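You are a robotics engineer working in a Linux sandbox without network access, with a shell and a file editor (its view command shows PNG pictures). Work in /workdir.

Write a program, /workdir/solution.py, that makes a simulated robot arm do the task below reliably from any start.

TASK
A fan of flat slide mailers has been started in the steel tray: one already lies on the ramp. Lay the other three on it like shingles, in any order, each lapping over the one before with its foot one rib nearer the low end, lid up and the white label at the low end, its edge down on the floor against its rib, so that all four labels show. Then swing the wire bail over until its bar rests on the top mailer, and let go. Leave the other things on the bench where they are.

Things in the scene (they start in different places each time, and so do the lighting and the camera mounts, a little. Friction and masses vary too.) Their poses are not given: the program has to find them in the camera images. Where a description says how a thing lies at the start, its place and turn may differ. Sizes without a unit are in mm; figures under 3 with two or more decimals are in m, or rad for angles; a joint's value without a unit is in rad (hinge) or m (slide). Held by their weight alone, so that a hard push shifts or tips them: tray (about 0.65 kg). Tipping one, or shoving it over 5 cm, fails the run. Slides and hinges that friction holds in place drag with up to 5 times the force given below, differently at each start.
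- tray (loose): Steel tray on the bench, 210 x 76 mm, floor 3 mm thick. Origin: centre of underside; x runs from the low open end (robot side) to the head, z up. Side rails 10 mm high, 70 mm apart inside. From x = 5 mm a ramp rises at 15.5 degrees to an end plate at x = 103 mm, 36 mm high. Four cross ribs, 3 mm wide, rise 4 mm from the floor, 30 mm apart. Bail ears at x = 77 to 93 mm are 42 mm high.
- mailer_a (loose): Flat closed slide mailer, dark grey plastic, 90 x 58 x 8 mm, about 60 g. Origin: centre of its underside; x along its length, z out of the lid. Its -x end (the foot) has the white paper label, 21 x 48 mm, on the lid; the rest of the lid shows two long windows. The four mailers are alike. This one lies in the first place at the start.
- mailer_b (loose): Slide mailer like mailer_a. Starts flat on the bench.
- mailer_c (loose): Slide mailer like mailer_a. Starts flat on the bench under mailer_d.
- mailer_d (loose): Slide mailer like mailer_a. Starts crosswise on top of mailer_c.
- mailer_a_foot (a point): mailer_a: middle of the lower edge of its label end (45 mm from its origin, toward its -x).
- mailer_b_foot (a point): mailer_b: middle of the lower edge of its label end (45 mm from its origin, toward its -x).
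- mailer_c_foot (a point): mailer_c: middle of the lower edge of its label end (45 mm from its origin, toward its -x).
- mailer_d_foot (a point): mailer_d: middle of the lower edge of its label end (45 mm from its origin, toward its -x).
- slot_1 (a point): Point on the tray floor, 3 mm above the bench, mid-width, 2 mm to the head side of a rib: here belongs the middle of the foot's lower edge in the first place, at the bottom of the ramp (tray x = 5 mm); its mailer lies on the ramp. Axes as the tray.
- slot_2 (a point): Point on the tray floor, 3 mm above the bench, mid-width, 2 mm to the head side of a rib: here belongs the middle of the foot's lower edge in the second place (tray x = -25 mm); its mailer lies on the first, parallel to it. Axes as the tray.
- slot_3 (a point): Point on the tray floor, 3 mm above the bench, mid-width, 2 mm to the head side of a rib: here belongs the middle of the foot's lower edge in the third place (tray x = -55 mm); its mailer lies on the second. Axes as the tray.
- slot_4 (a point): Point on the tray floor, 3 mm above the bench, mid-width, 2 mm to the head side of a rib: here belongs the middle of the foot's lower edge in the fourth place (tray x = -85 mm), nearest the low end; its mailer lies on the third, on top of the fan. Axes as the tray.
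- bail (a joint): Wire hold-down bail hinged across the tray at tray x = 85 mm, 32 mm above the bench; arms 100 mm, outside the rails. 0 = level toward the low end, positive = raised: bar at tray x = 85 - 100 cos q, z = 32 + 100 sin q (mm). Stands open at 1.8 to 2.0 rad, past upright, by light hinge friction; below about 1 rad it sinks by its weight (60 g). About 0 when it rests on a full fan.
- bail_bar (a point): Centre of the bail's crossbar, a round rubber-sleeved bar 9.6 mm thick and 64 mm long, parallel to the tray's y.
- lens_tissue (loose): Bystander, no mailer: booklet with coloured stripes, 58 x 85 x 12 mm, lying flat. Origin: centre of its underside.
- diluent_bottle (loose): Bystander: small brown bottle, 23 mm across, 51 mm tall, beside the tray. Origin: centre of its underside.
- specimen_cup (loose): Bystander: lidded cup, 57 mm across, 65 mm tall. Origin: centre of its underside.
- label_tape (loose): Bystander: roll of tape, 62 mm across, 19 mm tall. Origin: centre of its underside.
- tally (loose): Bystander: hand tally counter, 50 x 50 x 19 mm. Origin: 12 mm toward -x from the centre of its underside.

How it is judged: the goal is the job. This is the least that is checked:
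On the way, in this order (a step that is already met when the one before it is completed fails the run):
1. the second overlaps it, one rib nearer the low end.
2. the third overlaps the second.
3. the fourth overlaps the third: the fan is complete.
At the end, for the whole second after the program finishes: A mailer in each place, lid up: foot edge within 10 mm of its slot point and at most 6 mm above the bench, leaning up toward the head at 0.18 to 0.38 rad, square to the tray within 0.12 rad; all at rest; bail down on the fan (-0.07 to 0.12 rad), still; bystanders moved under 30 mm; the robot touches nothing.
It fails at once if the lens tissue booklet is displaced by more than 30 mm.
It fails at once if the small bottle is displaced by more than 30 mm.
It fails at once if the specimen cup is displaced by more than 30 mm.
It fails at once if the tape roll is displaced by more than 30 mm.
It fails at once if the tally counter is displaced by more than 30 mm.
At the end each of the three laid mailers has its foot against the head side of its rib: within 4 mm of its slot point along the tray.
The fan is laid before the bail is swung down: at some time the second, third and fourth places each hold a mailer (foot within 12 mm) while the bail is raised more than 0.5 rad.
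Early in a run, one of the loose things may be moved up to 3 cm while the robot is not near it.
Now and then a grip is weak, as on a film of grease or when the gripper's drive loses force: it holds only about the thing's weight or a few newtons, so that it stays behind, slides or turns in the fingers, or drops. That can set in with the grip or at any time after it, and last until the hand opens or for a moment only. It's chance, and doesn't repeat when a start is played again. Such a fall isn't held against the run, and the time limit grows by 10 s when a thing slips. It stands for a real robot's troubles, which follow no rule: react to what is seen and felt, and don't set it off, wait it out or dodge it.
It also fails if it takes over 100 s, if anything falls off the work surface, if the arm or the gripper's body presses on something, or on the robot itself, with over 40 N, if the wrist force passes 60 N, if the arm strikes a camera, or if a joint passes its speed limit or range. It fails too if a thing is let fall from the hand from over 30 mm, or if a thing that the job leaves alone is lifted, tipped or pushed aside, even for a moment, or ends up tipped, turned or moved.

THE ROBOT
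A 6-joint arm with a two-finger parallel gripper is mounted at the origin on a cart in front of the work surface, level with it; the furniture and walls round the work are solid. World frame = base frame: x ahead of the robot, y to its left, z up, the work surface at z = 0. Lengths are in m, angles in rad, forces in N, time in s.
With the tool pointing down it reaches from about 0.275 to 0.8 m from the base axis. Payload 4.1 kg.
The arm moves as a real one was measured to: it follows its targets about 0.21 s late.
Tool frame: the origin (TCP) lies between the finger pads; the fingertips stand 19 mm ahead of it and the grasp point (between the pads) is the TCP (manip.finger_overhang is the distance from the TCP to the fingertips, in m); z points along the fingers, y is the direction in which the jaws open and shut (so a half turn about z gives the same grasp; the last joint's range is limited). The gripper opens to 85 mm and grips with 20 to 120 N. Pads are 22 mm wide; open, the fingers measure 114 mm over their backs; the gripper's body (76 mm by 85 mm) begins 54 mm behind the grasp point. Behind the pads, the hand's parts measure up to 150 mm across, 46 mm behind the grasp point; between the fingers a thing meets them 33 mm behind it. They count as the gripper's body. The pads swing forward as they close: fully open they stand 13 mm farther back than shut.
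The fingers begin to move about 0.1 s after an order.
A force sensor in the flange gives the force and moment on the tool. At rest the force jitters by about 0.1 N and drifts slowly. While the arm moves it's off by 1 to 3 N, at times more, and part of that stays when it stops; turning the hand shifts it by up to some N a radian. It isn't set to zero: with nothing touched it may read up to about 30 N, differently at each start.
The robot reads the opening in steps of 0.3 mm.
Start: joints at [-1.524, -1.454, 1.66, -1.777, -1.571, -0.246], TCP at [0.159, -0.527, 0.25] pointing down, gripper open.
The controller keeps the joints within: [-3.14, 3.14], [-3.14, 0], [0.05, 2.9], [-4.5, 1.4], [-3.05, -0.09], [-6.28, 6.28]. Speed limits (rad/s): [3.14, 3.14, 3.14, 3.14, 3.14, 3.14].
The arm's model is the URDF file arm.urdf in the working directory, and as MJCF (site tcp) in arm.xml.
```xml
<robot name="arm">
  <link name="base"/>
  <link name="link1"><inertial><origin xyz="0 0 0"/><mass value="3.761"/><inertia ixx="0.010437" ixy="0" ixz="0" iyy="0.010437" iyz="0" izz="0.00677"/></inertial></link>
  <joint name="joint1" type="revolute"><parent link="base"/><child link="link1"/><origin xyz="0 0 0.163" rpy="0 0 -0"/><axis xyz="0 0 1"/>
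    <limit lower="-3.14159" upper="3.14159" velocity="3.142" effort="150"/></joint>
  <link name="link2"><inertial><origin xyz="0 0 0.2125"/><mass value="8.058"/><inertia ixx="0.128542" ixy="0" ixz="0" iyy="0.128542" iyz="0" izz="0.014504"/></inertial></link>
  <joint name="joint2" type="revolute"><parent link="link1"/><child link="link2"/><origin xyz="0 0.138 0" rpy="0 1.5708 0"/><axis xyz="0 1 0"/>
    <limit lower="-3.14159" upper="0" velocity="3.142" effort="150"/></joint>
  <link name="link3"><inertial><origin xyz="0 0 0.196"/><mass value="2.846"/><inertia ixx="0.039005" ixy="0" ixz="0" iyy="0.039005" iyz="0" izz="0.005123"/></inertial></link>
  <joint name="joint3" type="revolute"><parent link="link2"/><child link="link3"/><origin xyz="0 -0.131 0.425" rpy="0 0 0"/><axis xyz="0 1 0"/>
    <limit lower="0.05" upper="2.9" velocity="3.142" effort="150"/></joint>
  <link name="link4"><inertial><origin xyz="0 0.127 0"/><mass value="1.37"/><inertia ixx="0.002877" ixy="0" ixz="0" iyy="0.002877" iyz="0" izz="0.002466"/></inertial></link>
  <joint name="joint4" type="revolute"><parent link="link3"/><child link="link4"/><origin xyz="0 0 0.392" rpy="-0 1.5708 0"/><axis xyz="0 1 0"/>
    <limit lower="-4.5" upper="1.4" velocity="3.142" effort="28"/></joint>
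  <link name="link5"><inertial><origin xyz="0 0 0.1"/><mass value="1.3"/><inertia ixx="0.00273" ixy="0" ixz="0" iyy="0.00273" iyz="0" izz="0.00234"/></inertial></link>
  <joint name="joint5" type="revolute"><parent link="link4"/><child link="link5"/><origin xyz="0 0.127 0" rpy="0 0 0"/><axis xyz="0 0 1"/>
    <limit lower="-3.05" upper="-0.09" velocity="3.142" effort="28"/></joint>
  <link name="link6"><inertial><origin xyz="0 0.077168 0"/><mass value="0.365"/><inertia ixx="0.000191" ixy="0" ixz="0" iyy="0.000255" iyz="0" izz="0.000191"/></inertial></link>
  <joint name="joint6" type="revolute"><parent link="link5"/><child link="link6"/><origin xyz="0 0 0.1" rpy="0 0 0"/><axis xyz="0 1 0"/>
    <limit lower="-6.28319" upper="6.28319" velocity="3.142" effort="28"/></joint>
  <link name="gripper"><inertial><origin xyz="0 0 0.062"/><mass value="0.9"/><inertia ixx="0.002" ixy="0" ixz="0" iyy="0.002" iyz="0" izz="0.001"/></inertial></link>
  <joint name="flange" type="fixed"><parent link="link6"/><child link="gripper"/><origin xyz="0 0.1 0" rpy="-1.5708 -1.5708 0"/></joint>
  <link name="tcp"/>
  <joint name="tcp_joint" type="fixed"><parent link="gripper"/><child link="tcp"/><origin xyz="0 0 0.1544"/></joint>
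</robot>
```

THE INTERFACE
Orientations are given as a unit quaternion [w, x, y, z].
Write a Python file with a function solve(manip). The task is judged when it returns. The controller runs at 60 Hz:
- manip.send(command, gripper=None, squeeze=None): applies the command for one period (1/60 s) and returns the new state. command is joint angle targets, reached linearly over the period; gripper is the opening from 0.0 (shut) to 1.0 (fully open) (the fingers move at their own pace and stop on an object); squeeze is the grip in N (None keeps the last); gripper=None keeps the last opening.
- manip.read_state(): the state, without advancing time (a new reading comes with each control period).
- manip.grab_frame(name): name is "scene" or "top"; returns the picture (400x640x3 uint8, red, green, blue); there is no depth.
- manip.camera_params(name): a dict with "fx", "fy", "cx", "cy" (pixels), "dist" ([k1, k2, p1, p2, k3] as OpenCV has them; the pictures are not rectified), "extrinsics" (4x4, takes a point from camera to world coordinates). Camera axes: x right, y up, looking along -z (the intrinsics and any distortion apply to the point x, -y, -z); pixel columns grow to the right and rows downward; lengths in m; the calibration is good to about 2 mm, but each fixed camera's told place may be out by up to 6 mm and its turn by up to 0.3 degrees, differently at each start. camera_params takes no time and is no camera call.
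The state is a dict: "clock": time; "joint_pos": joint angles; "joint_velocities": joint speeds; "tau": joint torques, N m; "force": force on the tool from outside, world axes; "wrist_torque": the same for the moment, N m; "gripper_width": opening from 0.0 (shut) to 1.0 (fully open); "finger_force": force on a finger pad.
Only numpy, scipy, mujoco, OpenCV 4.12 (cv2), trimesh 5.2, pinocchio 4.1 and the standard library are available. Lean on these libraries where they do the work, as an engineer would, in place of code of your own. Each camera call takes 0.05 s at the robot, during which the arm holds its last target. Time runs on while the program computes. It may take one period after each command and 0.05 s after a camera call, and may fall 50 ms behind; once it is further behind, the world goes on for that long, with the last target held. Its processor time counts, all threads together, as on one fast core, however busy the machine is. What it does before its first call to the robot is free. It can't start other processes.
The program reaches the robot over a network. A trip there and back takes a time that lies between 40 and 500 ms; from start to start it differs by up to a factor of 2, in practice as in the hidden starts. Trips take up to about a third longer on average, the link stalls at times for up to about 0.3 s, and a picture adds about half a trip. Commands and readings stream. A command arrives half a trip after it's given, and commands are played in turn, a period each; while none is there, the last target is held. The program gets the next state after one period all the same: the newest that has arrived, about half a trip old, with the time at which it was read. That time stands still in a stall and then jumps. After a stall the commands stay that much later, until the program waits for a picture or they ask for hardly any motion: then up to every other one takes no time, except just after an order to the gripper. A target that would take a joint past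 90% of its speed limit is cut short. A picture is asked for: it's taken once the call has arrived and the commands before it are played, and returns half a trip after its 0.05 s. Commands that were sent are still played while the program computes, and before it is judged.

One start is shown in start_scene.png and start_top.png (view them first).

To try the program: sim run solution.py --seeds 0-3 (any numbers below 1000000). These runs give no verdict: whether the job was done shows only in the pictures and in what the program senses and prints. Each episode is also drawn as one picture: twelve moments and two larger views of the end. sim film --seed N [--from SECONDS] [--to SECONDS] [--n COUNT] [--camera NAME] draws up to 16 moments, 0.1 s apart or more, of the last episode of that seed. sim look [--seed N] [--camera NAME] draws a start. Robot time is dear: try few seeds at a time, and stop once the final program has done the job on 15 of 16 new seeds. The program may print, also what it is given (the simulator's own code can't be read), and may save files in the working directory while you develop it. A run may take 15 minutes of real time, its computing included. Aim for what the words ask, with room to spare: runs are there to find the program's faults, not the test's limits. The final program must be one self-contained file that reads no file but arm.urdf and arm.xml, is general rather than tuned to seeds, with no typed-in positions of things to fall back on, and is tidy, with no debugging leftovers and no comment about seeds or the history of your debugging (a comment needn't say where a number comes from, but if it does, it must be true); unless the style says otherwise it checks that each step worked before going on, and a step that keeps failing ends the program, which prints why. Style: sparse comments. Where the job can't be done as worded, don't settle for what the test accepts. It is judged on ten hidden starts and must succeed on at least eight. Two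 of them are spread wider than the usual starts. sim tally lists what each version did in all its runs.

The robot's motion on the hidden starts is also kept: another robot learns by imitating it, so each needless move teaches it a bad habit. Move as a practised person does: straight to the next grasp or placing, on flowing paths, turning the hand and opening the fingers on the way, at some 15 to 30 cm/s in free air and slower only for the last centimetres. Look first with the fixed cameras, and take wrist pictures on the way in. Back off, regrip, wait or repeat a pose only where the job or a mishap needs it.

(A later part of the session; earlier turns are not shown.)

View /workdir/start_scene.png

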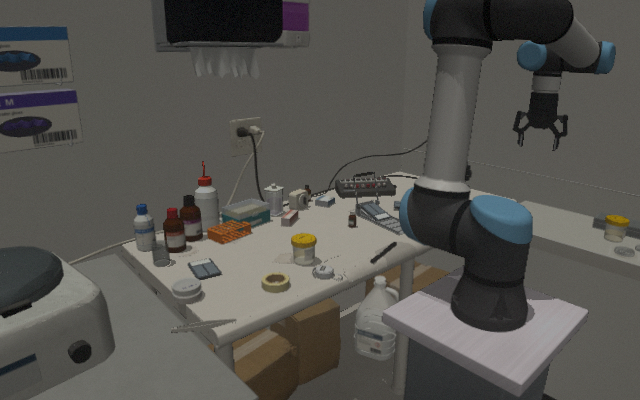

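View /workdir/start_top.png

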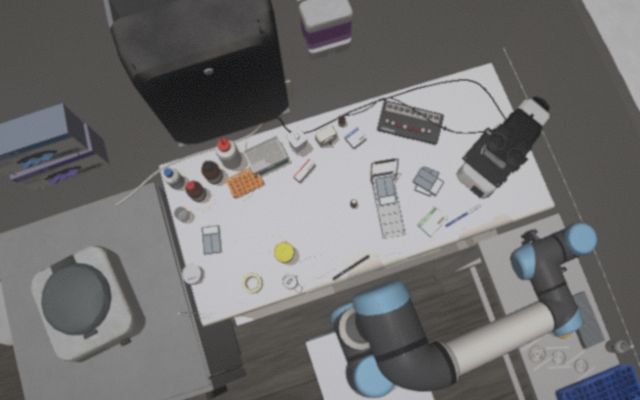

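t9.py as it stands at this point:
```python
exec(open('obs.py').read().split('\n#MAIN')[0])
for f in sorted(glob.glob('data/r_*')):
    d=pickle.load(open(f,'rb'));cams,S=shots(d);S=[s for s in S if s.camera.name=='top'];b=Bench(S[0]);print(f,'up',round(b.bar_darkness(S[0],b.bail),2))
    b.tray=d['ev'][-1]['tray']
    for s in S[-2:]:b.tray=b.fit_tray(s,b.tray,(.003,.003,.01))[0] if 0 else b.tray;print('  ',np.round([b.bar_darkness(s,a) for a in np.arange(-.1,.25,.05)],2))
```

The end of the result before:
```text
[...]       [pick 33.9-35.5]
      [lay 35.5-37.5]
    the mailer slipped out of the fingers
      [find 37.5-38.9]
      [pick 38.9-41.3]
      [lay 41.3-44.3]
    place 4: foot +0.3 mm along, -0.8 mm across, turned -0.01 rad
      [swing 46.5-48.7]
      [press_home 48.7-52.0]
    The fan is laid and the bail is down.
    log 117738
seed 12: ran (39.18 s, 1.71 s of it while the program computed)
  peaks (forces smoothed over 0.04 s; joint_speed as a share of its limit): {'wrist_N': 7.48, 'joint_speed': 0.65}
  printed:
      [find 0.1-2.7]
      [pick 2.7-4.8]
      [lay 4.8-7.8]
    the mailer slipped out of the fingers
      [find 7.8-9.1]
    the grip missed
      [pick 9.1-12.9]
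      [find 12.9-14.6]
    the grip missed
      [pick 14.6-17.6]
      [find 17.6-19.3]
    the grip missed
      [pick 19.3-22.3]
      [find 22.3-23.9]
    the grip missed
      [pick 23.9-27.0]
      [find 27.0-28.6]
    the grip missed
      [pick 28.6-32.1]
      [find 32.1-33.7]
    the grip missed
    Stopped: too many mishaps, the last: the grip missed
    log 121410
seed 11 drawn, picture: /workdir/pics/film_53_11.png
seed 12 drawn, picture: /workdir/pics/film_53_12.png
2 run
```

```bash
cd /workdir && cat pv.py; cat an.py; OMP_NUM_THREADS=1 python3 pv.py 1:8 121410
```

View /workdir/m.png

```text
exec(open('t4.py').read().split('\n#MAIN')[0])
import pickle,sys
ims=[]
for k in sys.argv[2:]:
  d=pickle.load(open('data/r_%s.pkl'%k,'rb'))
  for n,im,s,i in eval("d['pics'][%s]"%sys.argv[1]):
    c=Camera(d[n]);u=c.project(apply(d['ev'][-1]['tray'],(0,0,.03))).astype(int);im=cv2.resize(im[u[1]-55:u[1]+55,u[0]-55:u[0]+55],None,fx=3.5,fy=3.5,interpolation=cv2.INTER_CUBIC);cv2.putText(im,'%s %.1f'%(k,s['clock']),(3,15),0,.5,(255,0,0));ims.append(im)
ims+=[ims[0]*0]*(-len(ims)%5)
cv2.imwrite('m.png',np.vstack([np.hstack(ims[i:i+5]) for i in range(0,len(ims),5)])[...,::-1])
exec(''.join(open(f'part{i}.py').read() for i in (1,2,3,4)))
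import pickle,sys
np.set_printoptions(precision=1,suppress=True,linewidth=200)
d=pickle.load(open('data/r_%s.pkl'%sys.argv[1],'rb'));L=d['log']
for e in d['ev']:
    if e['name'] in sys.argv[2:]:
        print(e['name'],round(e['bail'],3));Ti=np.linalg.inv(e['tray']);n={'lay':110,'pick':50,'close_bail':260}.get(e['name'],400)
        i0=max(e['i0'],e['i1']-n);f0=L[i0][2]['force']
        for i in range(i0,min(len(L),e['i1']+(20 if e['name']!='close_bail' else 0)),4):
            q,g,s=L[i];print(i,'%.2f'%s['clock'],(Ti@forward(q))[:3,3]*1000,(Ti@forward(s['joint_pos']))[:3,3]*1000,'F',Ti[:3,:3]@(s['force']-f0),'%.0f %.1f %.1f'%(g*85,s['gripper_width']*85,s['finger_force']))
```

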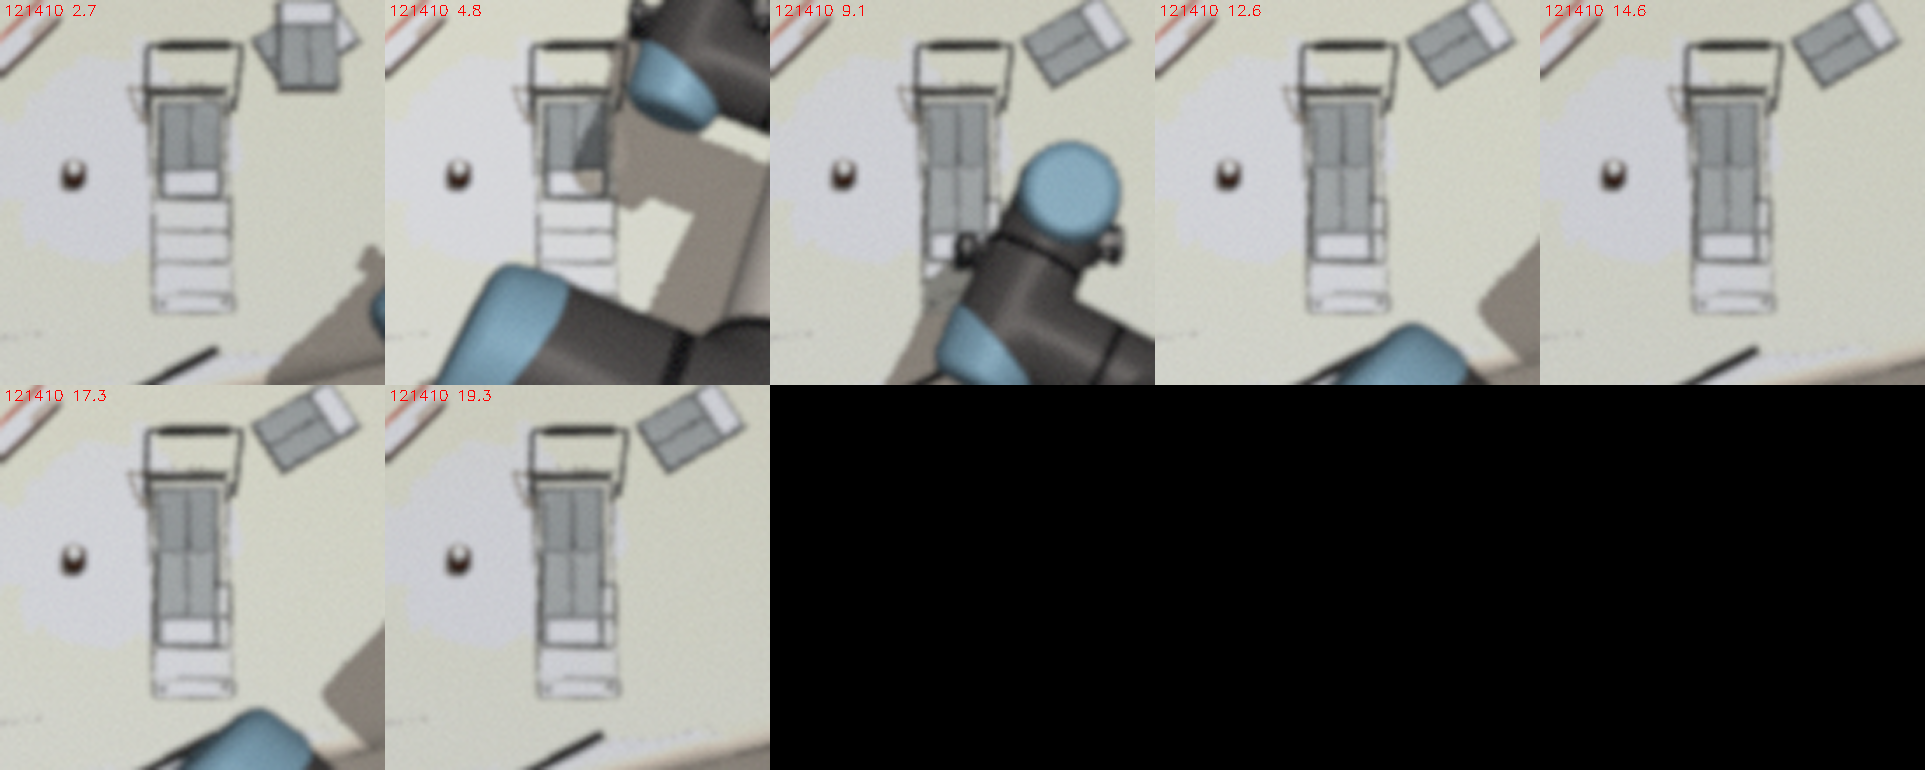

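```bash
cd /workdir && cat obs.py; cat > t9.py <<'E'
exec(open('solution.py').read())
import pickle,sys
np.set_printoptions(precision=3,suppress=True,linewidth=200)
d=pickle.load(open('data/r_121410.pkl','rb'))
for e in d['ev'][:8]:print(e['name'],e['npic'],[(T[:3,3],round(heading(T),2)) for T in e['loose']],e['tray'][:2,3])
c=Camera(d['top']);ims=[]
for j in (2,4):
    im=d['pics'][j][1].copy();im=cv2.resize(im,None,fx=3,fy=3,interpolation=cv2.INTER_CUBIC)
    e=[e for e in d['ev'] if e['name']=='find' and e['npic']==j+1][0]
    for T in e['loose']:cv2.polylines(im,[(c.project(apply(T,MAILER[0][0]))*3+1).astype(np.int32)],True,(255,0,0))
    ims.append(im[400:1000,600:1500])
cv2.imwrite('m.png',np.hstack(ims)[...,::-1])
E
OMP_NUM_THREADS=1 python3 t9.py
```

View /workdir/m.png

```text
exec(open('t4.py').read().split('\n#MAIN')[0])
import pickle,glob,sys
def shots(d):
    cams={n:Camera(d[n]) for n in('top','scene')};S=[]
    for n in cams:cams[n].name=n
    for n,im,s,i in d['pics']:
        sh=Shot(cams[n],im,s);sh.i=i;sh.t=s['clock'];sh.v=np.abs(s['joint_velocities']).max();S.append(sh)
        if n=='top':sh.mark_caps()
    return cams,S
def pairs(d,cams,S):
    L=d['log'];out=[];ev=[e for e in d['ev'] if e['name'] in('pick','lay')];top=[s for s in S if s.camera.name=='top']
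    for p,l in zip(ev,ev[1:]):
        if p['name']!='pick' or l['name']!='lay':continue
        seg=L[l['i0']:l['i1']];op=[i for i,x in enumerate(seg) if x[1]*85>60]
        if not op or min(x[2]['finger_force'] for x in seg[5:op[0]])<15:continue
        Hp,Hl=forward(L[p['i1']-1][0]),forward(seg[op[0]][0]);o=[]
        for H,cand in((Hp,[s for s in top if s.i<p['i1']-30][::-1][:1]),(Hl,[s for s in top if s.i>l['i1']][:1])):
            best=(0,)
            for s in cand:
              for a in(0,np.pi):
                T=H@frame(z=-tip_ahead(WIDTH)-.001,yaw=a)
                if H is Hl:T=frame(z=-.0006)@T
                if s.shows(T)<.8:continue
                around=Bench.drawing(type('B',(),dict(bail=1.9)),l['tray'],l['fan'][:-1])[:-4] if H is Hl else ()
                U,sc=Bench.fit_mailer(s,T,around)
                if sc>best[0]:best=(sc,apply(U,(0,0,THICK)))
            o.append(best)
        if min(o[0][0],o[1][0])>.85:out.append((Hp,Hl,cams['top'].project(o[0][1]),o[0][1][2],cams['top'].project(o[1][1]),o[1][1][2]))
        else:print('skip',o[0][0],o[1][0])
    return out
#MAIN
if __name__=='__main__':
  for f in sorted(glob.glob('data/r_*')):
    d=pickle.load(open(f,'rb'));cams,S=shots(d);c=cams['top']
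    for Hp,Hl,u,z,v,w in pairs(d,cams,S):
        a=apply(np.linalg.inv(Hp),c.locate(u,z));b=apply(np.linalg.inv(Hl),c.locate(v,w));print(f,(a*1000).round(1),(b*1000).round(1),np.sign(Hl[0,0]))
find 2 [(array([ 0.605, -0.272,  0.008]), np.float64(2.91)), (array([ 0.422, -0.41 ,  0.   ]), np.float64(-2.32)), (array([ 0.612, -0.269,  0.   ]), np.float64(1.83))] [ 0.485 -0.126]
review_fan 3 [(array([ 0.603, -0.271,  0.008]), np.float64(2.92)), (array([ 0.42 , -0.409,  0.   ]), np.float64(-2.32)), (array([ 0.61 , -0.268,  0.   ]), np.float64(1.84))] [ 0.482 -0.125]
pick 3 [(array([ 0.42 , -0.409,  0.   ]), np.float64(-2.32)), (array([ 0.61 , -0.268,  0.   ]), np.float64(1.84))] [ 0.482 -0.125]
lay 3 [(array([ 0.42 , -0.409,  0.   ]), np.float64(-2.32)), (array([ 0.61 , -0.268,  0.   ]), np.float64(1.84))] [ 0.482 -0.125]
find 4 [(array([ 0.421, -0.41 ,  0.   ]), np.float64(-2.32)), (array([ 0.61 , -0.268,  0.   ]), np.float64(1.83)), (array([ 0.406, -0.399,  0.008]), np.float64(-2.32))] [ 0.483 -0.126]
review_fan 5 [(array([ 0.421, -0.41 ,  0.   ]), np.float64(-2.32)), (array([ 0.61 , -0.268,  0.   ]), np.float64(1.83)), (array([ 0.406, -0.399,  0.008]), np.float64(-2.32))] [ 0.483 -0.126]
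pick 5 [(array([ 0.421, -0.41 ,  0.   ]), np.float64(-2.32)), (array([ 0.61 , -0.268,  0.   ]), np.float64(1.83)), (array([ 0.406, -0.399,  0.008]), np.float64(-2.32))] [ 0.483 -0.126]
find 6 [(array([ 0.421, -0.41 ,  0.   ]), np.float64(-2.32)), (array([ 0.61 , -0.268,  0.   ]), np.float64(1.83)), (array([ 0.406, -0.398,  0.008]), np.float64(-2.33))] [ 0.483 -0.126]
Traceback (most recent call last):
  File "/workdir/t9.py", line 9, in <module>
    e=[e for e in d['ev'] if e['name']=='find' and e['npic']==j+1][0]
      ~~~~~~~~~~~~~~~~~~~~~~~~~~~~~~~~~~~~~~~~~~~~~~~~~~~~~~~~~~~~^^^
IndexError: list index out of range
```

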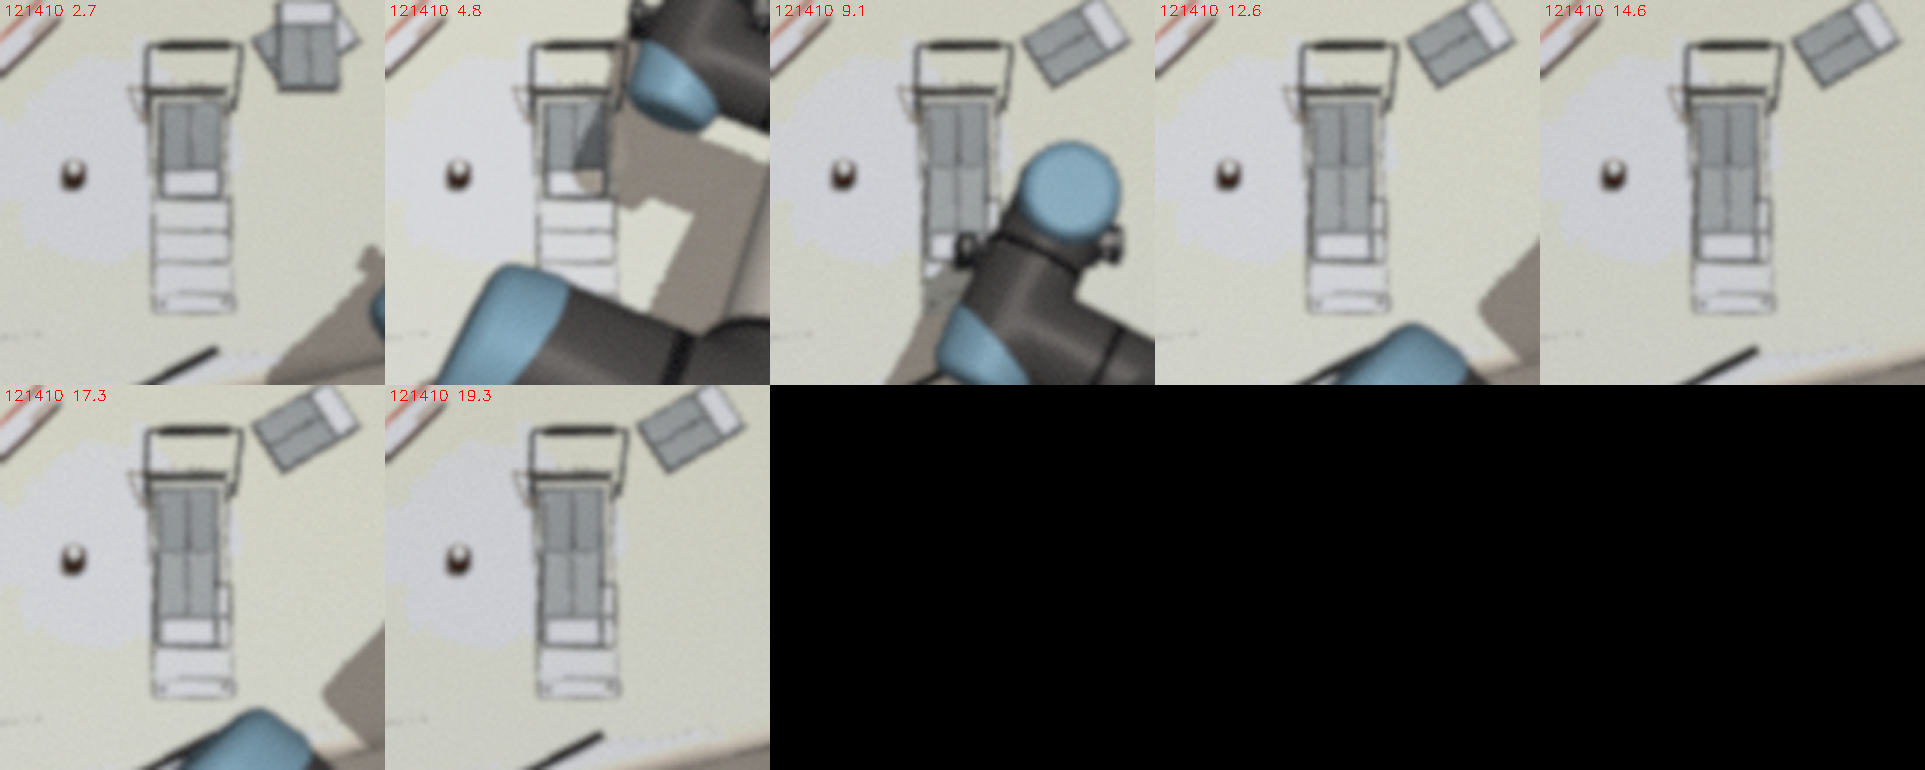

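```bash
cd /workdir && OMP_NUM_THREADS=1 python3 - <<'E'
import pickle,numpy as np
exec(open('solution.py').read())
np.set_printoptions(precision=1,suppress=True,linewidth=200)
d=pickle.load(open('data/r_117738.pkl','rb'));L=d['log']
e=[e for e in d['ev'] if e['name']=='lay'][2];Ti=np.linalg.inv(e['tray']);f0=L[e['i0']+100][2]['force']
for i in range(e['i0']+100,e['i1'],10):
    q,g,s=L[i];print(i,'%.2f'%s['clock'],(Ti@forward(q))[:3,3]*1000,(Ti@forward(s['joint_pos']))[:3,3]*1000,'F',Ti[:3,:3]@(s['force']-f0),'%.0f %.1f %.1f'%(g*85,s['gripper_width']*85,s['finger_force']))
F=np.array([np.linalg.norm(x[2]['force']-f0) for x in L]);print(F.argmax(),F.max(),[(e['name'],e['i0']) for e in d['ev']])
E
OMP_NUM_THREADS=1 python3 pv.py 3: 117738
```

View /workdir/m.png

```text
1029 19.65 [-58.8  97.  105. ] [-120.3  219.7  104.9] F [0. 0. 0.] 53 57.0 21.6
1039 19.82 [-35.9  52.5 105. ] [-96.4 173.2 104.9] F [-0.1 -0.6 -1. ] 53 57.0 21.6
1049 19.98 [-16.2  14.3 103.3] [-75.8 133.3 104.9] F [-1.8  0.8 -0.7] 53 57.0 21.6
1059 20.14 [-8.9  0.1 76.3] [-52.9  88.9 105. ] F [-0.3  1.5 -0.1] 53 57.0 21.6
1069 20.31 [-8.7 -0.4 38.9] [-31.   45.9 104.8] F [ 0.1 -0.1  0.5] 53 57.0 21.6
1079 20.49 [-9.  -0.4 29.3] [-14.5  13.   92.7] F [-0.4  0.8  1.7] 53 57.0 21.6
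1089 20.63 [-12.8  -0.4  28.2] [-9.8  3.1 66.9] F [ 0.8  0.1 -0.2] 53 57.0 21.6
1099 20.82 [-17.5  -0.3  27.1] [-8.9  0.2 38.9] F [-0.5  0.8 -0.5] 53 57.0 21.6
1109 20.98 [-18.8  -0.3  27. ] [-9.1 -0.6 32.6] F [-4.6  5.7 35.2] 53 57.0 25.1
1119 21.15 [-18.8  -0.3  27. ] [-11.8  -1.3  31.5] F [-3.2  2.5 45.1] 53 57.0 26.0
1129 21.32 [-18.8  -0.3  27. ] [-14.8  -1.5  30.6] F [-2.9  1.1 44.1] 53 57.0 26.0
1139 21.48 [-18.8  -0.3  27. ] [-15.8  -1.5  30.4] F [-2.3  1.  43.9] 53 57.0 25.9
1149 21.65 [-18.8  -0.3  27. ] [-16.   -1.5  30.3] F [-2.3  1.4 43.5] 53 57.0 25.9
1159 21.82 [-18.8  -0.3  27. ] [-16.1  -1.5  30.3] F [-2.1  1.4 43.4] 53 57.0 25.9
1169 21.98 [-18.8  -0.3  27. ] [-16.1  -1.5  30.3] F [-1.9  1.3 43. ] 53 57.0 25.9
1179 22.13 [-18.8  -0.3  27. ] [-16.1  -1.5  30.3] F [-2.   1.3 43.4] 53 57.0 25.9
1189 22.29 [-18.5  -0.3  27.2] [-16.1  -1.5  30.3] F [-1.9  1.4 43.2] 53 57.0 25.9
1199 22.48 [-18.   -0.3  27.6] [-16.1  -1.5  30.3] F [-1.8  1.2 43.1] 53 57.0 25.9
1209 22.66 [-18.   -0.3  27.6] [-16.   -1.4  30.4] F [-4.8  1.1 41.7] 53 57.0 25.8
1219 22.82 [-18.   -0.3  27.6] [-15.9  -1.4  30.4] F [-6.6  0.6 41.1] 53 57.0 25.8
1229 22.99 [-18.   -0.3  27.6] [-15.9  -1.4  30.4] F [-6.8  0.8 41.1] 53 57.0 25.8
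1239 23.15 [-18.   -0.3  27.6] [-15.9  -1.4  30.4] F [-7.1  0.8 41.1] 53 57.0 25.8
1249 23.32 [-18.   -0.3  27.6] [-15.9  -1.4  30.4] F [-7.   0.7 41. ] 53 57.0 25.8
1259 23.48 [-18.   -0.3  27.6] [-15.9  -1.4  30.4] F [-6.9  0.9 40.9] 53 57.0 25.8
1269 23.65 [-18.   -0.3  27.7] [-15.9  -1.4  30.4] F [-7.2  1.  41. ] 53 57.0 25.8
1279 23.82 [-17.2  -0.3  28.3] [-15.9  -1.4  30.4] F [-7.2  0.9 40.9] 53 57.0 25.8
1289 23.98 [-17.2  -0.3  28.3] [-15.8  -1.4  30.5] F [-9.1  0.3 39.3] 53 57.0 25.7
1299 24.15 [-17.2  -0.3  28.3] [-15.6  -1.4  30.6] F [-7.4 -0.2 35. ] 53 57.0 25.3
1309 24.32 [-17.2  -0.3  28.3] [-15.5  -1.4  30.6] F [-7.4 -0.2 34.2] 53 57.0 25.2
1319 24.48 [-17.2  -0.3  28.3] [-15.5  -1.4  30.6] F [-7.3 -0.3 34.1] 53 57.0 25.2
1329 24.66 [-17.2  -0.3  28.3] [-15.5  -1.4  30.6] F [-7.4 -0.6 34.3] 53 57.0 25.2
1339 24.82 [-17.2  -0.3  28.3] [-15.5  -1.4  30.6] F [-7.4 -0.4 34. ] 53 57.0 25.2
1349 24.99 [-17.2  -0.3  28.3] [-15.5  -1.4  30.6] F [-7.3 -0.5 34. ] 53 57.0 25.2
1359 25.16 [-16.7  -0.4  28.8] [-15.5  -1.4  30.6] F [-7.2 -0.4 34.3] 53 57.0 25.2
1369 25.32 [-16.4  -0.4  29. ] [-15.5  -1.4  30.6] F [-8.  -0.5 33.6] 53 57.0 25.1
1379 25.49 [-16.4  -0.4  29. ] [-15.3  -1.3  30.7] F [-5.9 -1.2 27.2] 53 57.0 24.5
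1389 25.65 [-16.4  -0.4  29. ] [-15.2  -1.3  30.7] F [-5.8 -1.4 26.6] 53 57.0 24.4
1399 25.80 [-16.4  -0.4  29. ] [-15.1  -1.2  30.7] F [-5.3 -1.4 26.2] 53 57.0 24.4
1409 25.99 [-16.4  -0.4  29. ] [-15.1  -1.2  30.7] F [-5.5 -1.4 26.1] 53 57.0 24.4
1419 26.15 [-16.4  -0.4  29. ] [-15.1  -1.2  30.7] F [-5.4 -1.3 26.2] 53 57.0 24.4
1429 26.32 [-16.4  -0.4  29. ] [-15.1  -1.2  30.7] F [-5.6 -1.6 26.5] 53 57.0 24.4
1439 26.48 [-16.3  -0.4  29.1] [-15.1  -1.2  30.7] F [-5.7 -1.3 26.3] 53 57.0 24.4
1449 26.66 [-15.6  -0.4  29.7] [-15.1  -1.2  30.7] F [-5.6 -1.4 26.1] 53 57.0 24.4
1459 26.82 [-15.6  -0.4  29.7] [-14.9  -1.2  30.8] F [-4.4 -1.2 21. ] 53 57.0 23.9
1469 26.99 [-15.6  -0.4  29.7] [-14.8  -1.1  30.9] F [-4.  -1.5 18.9] 53 57.0 23.7
1479 27.15 [-15.6  -0.4  29.7] [-14.7  -1.1  30.9] F [-4.2 -1.7 18.4] 53 57.0 23.7
1489 27.32 [-15.6  -0.4  29.7] [-14.7  -1.1  30.9] F [-4.1 -1.5 18.6] 53 57.0 23.7
1499 27.48 [-15.6  -0.4  29.7] [-14.7  -1.1  30.9] F [-4.2 -1.4 18.6] 53 57.0 23.7
1509 27.65 [-15.6  -0.4  29.7] [-14.7  -1.1  30.9] F [-4.2 -1.4 18.5] 53 57.0 23.7
1519 27.81 [-15.6  -0.4  29.7] [-14.7  -1.1  30.9] F [-4.2 -1.7 18.5] 53 57.0 23.7
1529 27.98 [-14.8  -0.4  30.3] [-14.7  -1.1  30.9] F [-4.3 -1.5 18.3] 53 57.0 23.7
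1539 28.15 [-14.8  -0.4  30.3] [-14.6  -1.   30.9] F [-4.3 -1.3 16.8] 53 57.0 23.5
1549 28.32 [-14.8  -0.4  30.3] [-14.4  -0.9  31. ] F [-4.2 -0.7 13.7] 53 57.0 23.2
1559 28.47 [-14.8  -0.4  30.3] [-14.3  -0.8  31.1] F [-3.6 -0.5 12.4] 53 57.0 23.1
1569 28.65 [-14.8  -0.4  30.3] [-14.3  -0.8  31.1] F [-3.6 -0.5 12.2] 53 57.0 23.1
1579 28.82 [-14.8  -0.4  30.3] [-14.3  -0.8  31.1] F [-3.6 -0.5 12.4] 53 57.0 23.1
1589 28.98 [-14.8  -0.4  30.3] [-14.3  -0.8  31.1] F [-3.7 -0.5 12.1] 53 57.0 23.1
1599 29.14 [-14.8  -0.4  30.3] [-14.3  -0.8  31.1] F [-3.7 -0.6 12.1] 53 57.0 23.1
1609 29.31 [-14.5  -0.4  30.6] [-14.3  -0.8  31.1] F [-3.6 -0.6 12.2] 53 57.0 23.1
1619 29.47 [-14.   -0.4  31. ] [-14.3  -0.8  31.1] F [-3.6 -0.5 12.3] 53 57.0 23.0
1629 29.64 [-13.9  -0.4  31. ] [-14.   -0.7  31.2] F [-3.2  0.1  7.9] 53 57.0 22.7
1639 29.82 [-13.1  -0.4  31.7] [-13.8  -0.6  31.3] F [-2.9  0.1  6.6] 53 57.0 22.5
1649 29.98 [-13.1  -0.4  31.7] [-13.6  -0.5  31.4] F [-1.8  0.7  2.9] 53 57.0 22.1
1659 30.16 [-14.1  -0.4  31.7] [-13.3  -0.4  31.6] F [-1.1  0.8  1. ] 53 57.0 22.0
1669 30.32 [-14.6  -0.4  31.7] [-13.3  -0.4  31.7] F [-0.8  0.7  0.8] 53 57.0 21.9
1679 30.48 [-14.6  -0.4  31.7] [-14.2  -0.3  31.6] F [-0.4  1.1  0.3] 53 57.0 21.9
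1689 30.65 [-14.6  -0.4  31.7] [-14.6  -0.3  31.6] F [-0.3  1.2  0.4] 68 57.0 21.9
1699 30.82 [-14.6  -0.4  36.6] [-14.6  -0.4  31.7] F [-0.3  1.3  1.1] 68 67.5 0.0
1709 30.98 [-14.9  -0.5  63.4] [-14.7  -0.3  32. ] F [0.  1.  0.5] 68 67.8 0.0
1719 31.16 [-27.2  -7.8  79.3] [-14.7  -0.3  41.6] F [-1.1  1.1  0.2] 80 67.8 0.0
1729 31.32 [-61.9 -28.3  91.3] [-16.6  -1.9  62.7] F [0.9 1.4 1.1] 80 78.0 0.0
1739 31.48 [-99.  -50.2 104.2] [-30.9 -10.6  77.2] F [1.  1.5 0.7] 80 79.9 0.0
1749 31.64 [-115.1  -59.7  109.7] [-60.1 -28.8  89.8] F [0.1 2.1 1. ] 80 79.9 0.0
1759 31.82 [-116.   -60.2  110. ] [-93.5 -48.5 102.1] F [0.1 0.9 1. ] 80 79.9 0.0
1769 31.98 [-116.   -60.2  110. ] [-110.   -57.4  108. ] F [1.4 1.3 0.9] 80 79.9 0.0
1124 45.387661408371464 [('find', 0), ('review_fan', 271), ('pick', 179), ('lay', 275), ('find', 440), ('pick', 506), ('lay', 625), ('review_fan', 929), ('pick', 753), ('review_fan', 1774), ('lay', 929), ('find', 1774), ('review_fan', 1936), ('pick', 1850), ('lay', 1936), ('find', 2056), ('pick', 2123), ('lay', 2250), ('straddle_bar', 2431), ('review_fan', 2551), ('swing', 2551), ('press_home', 2683)]
```

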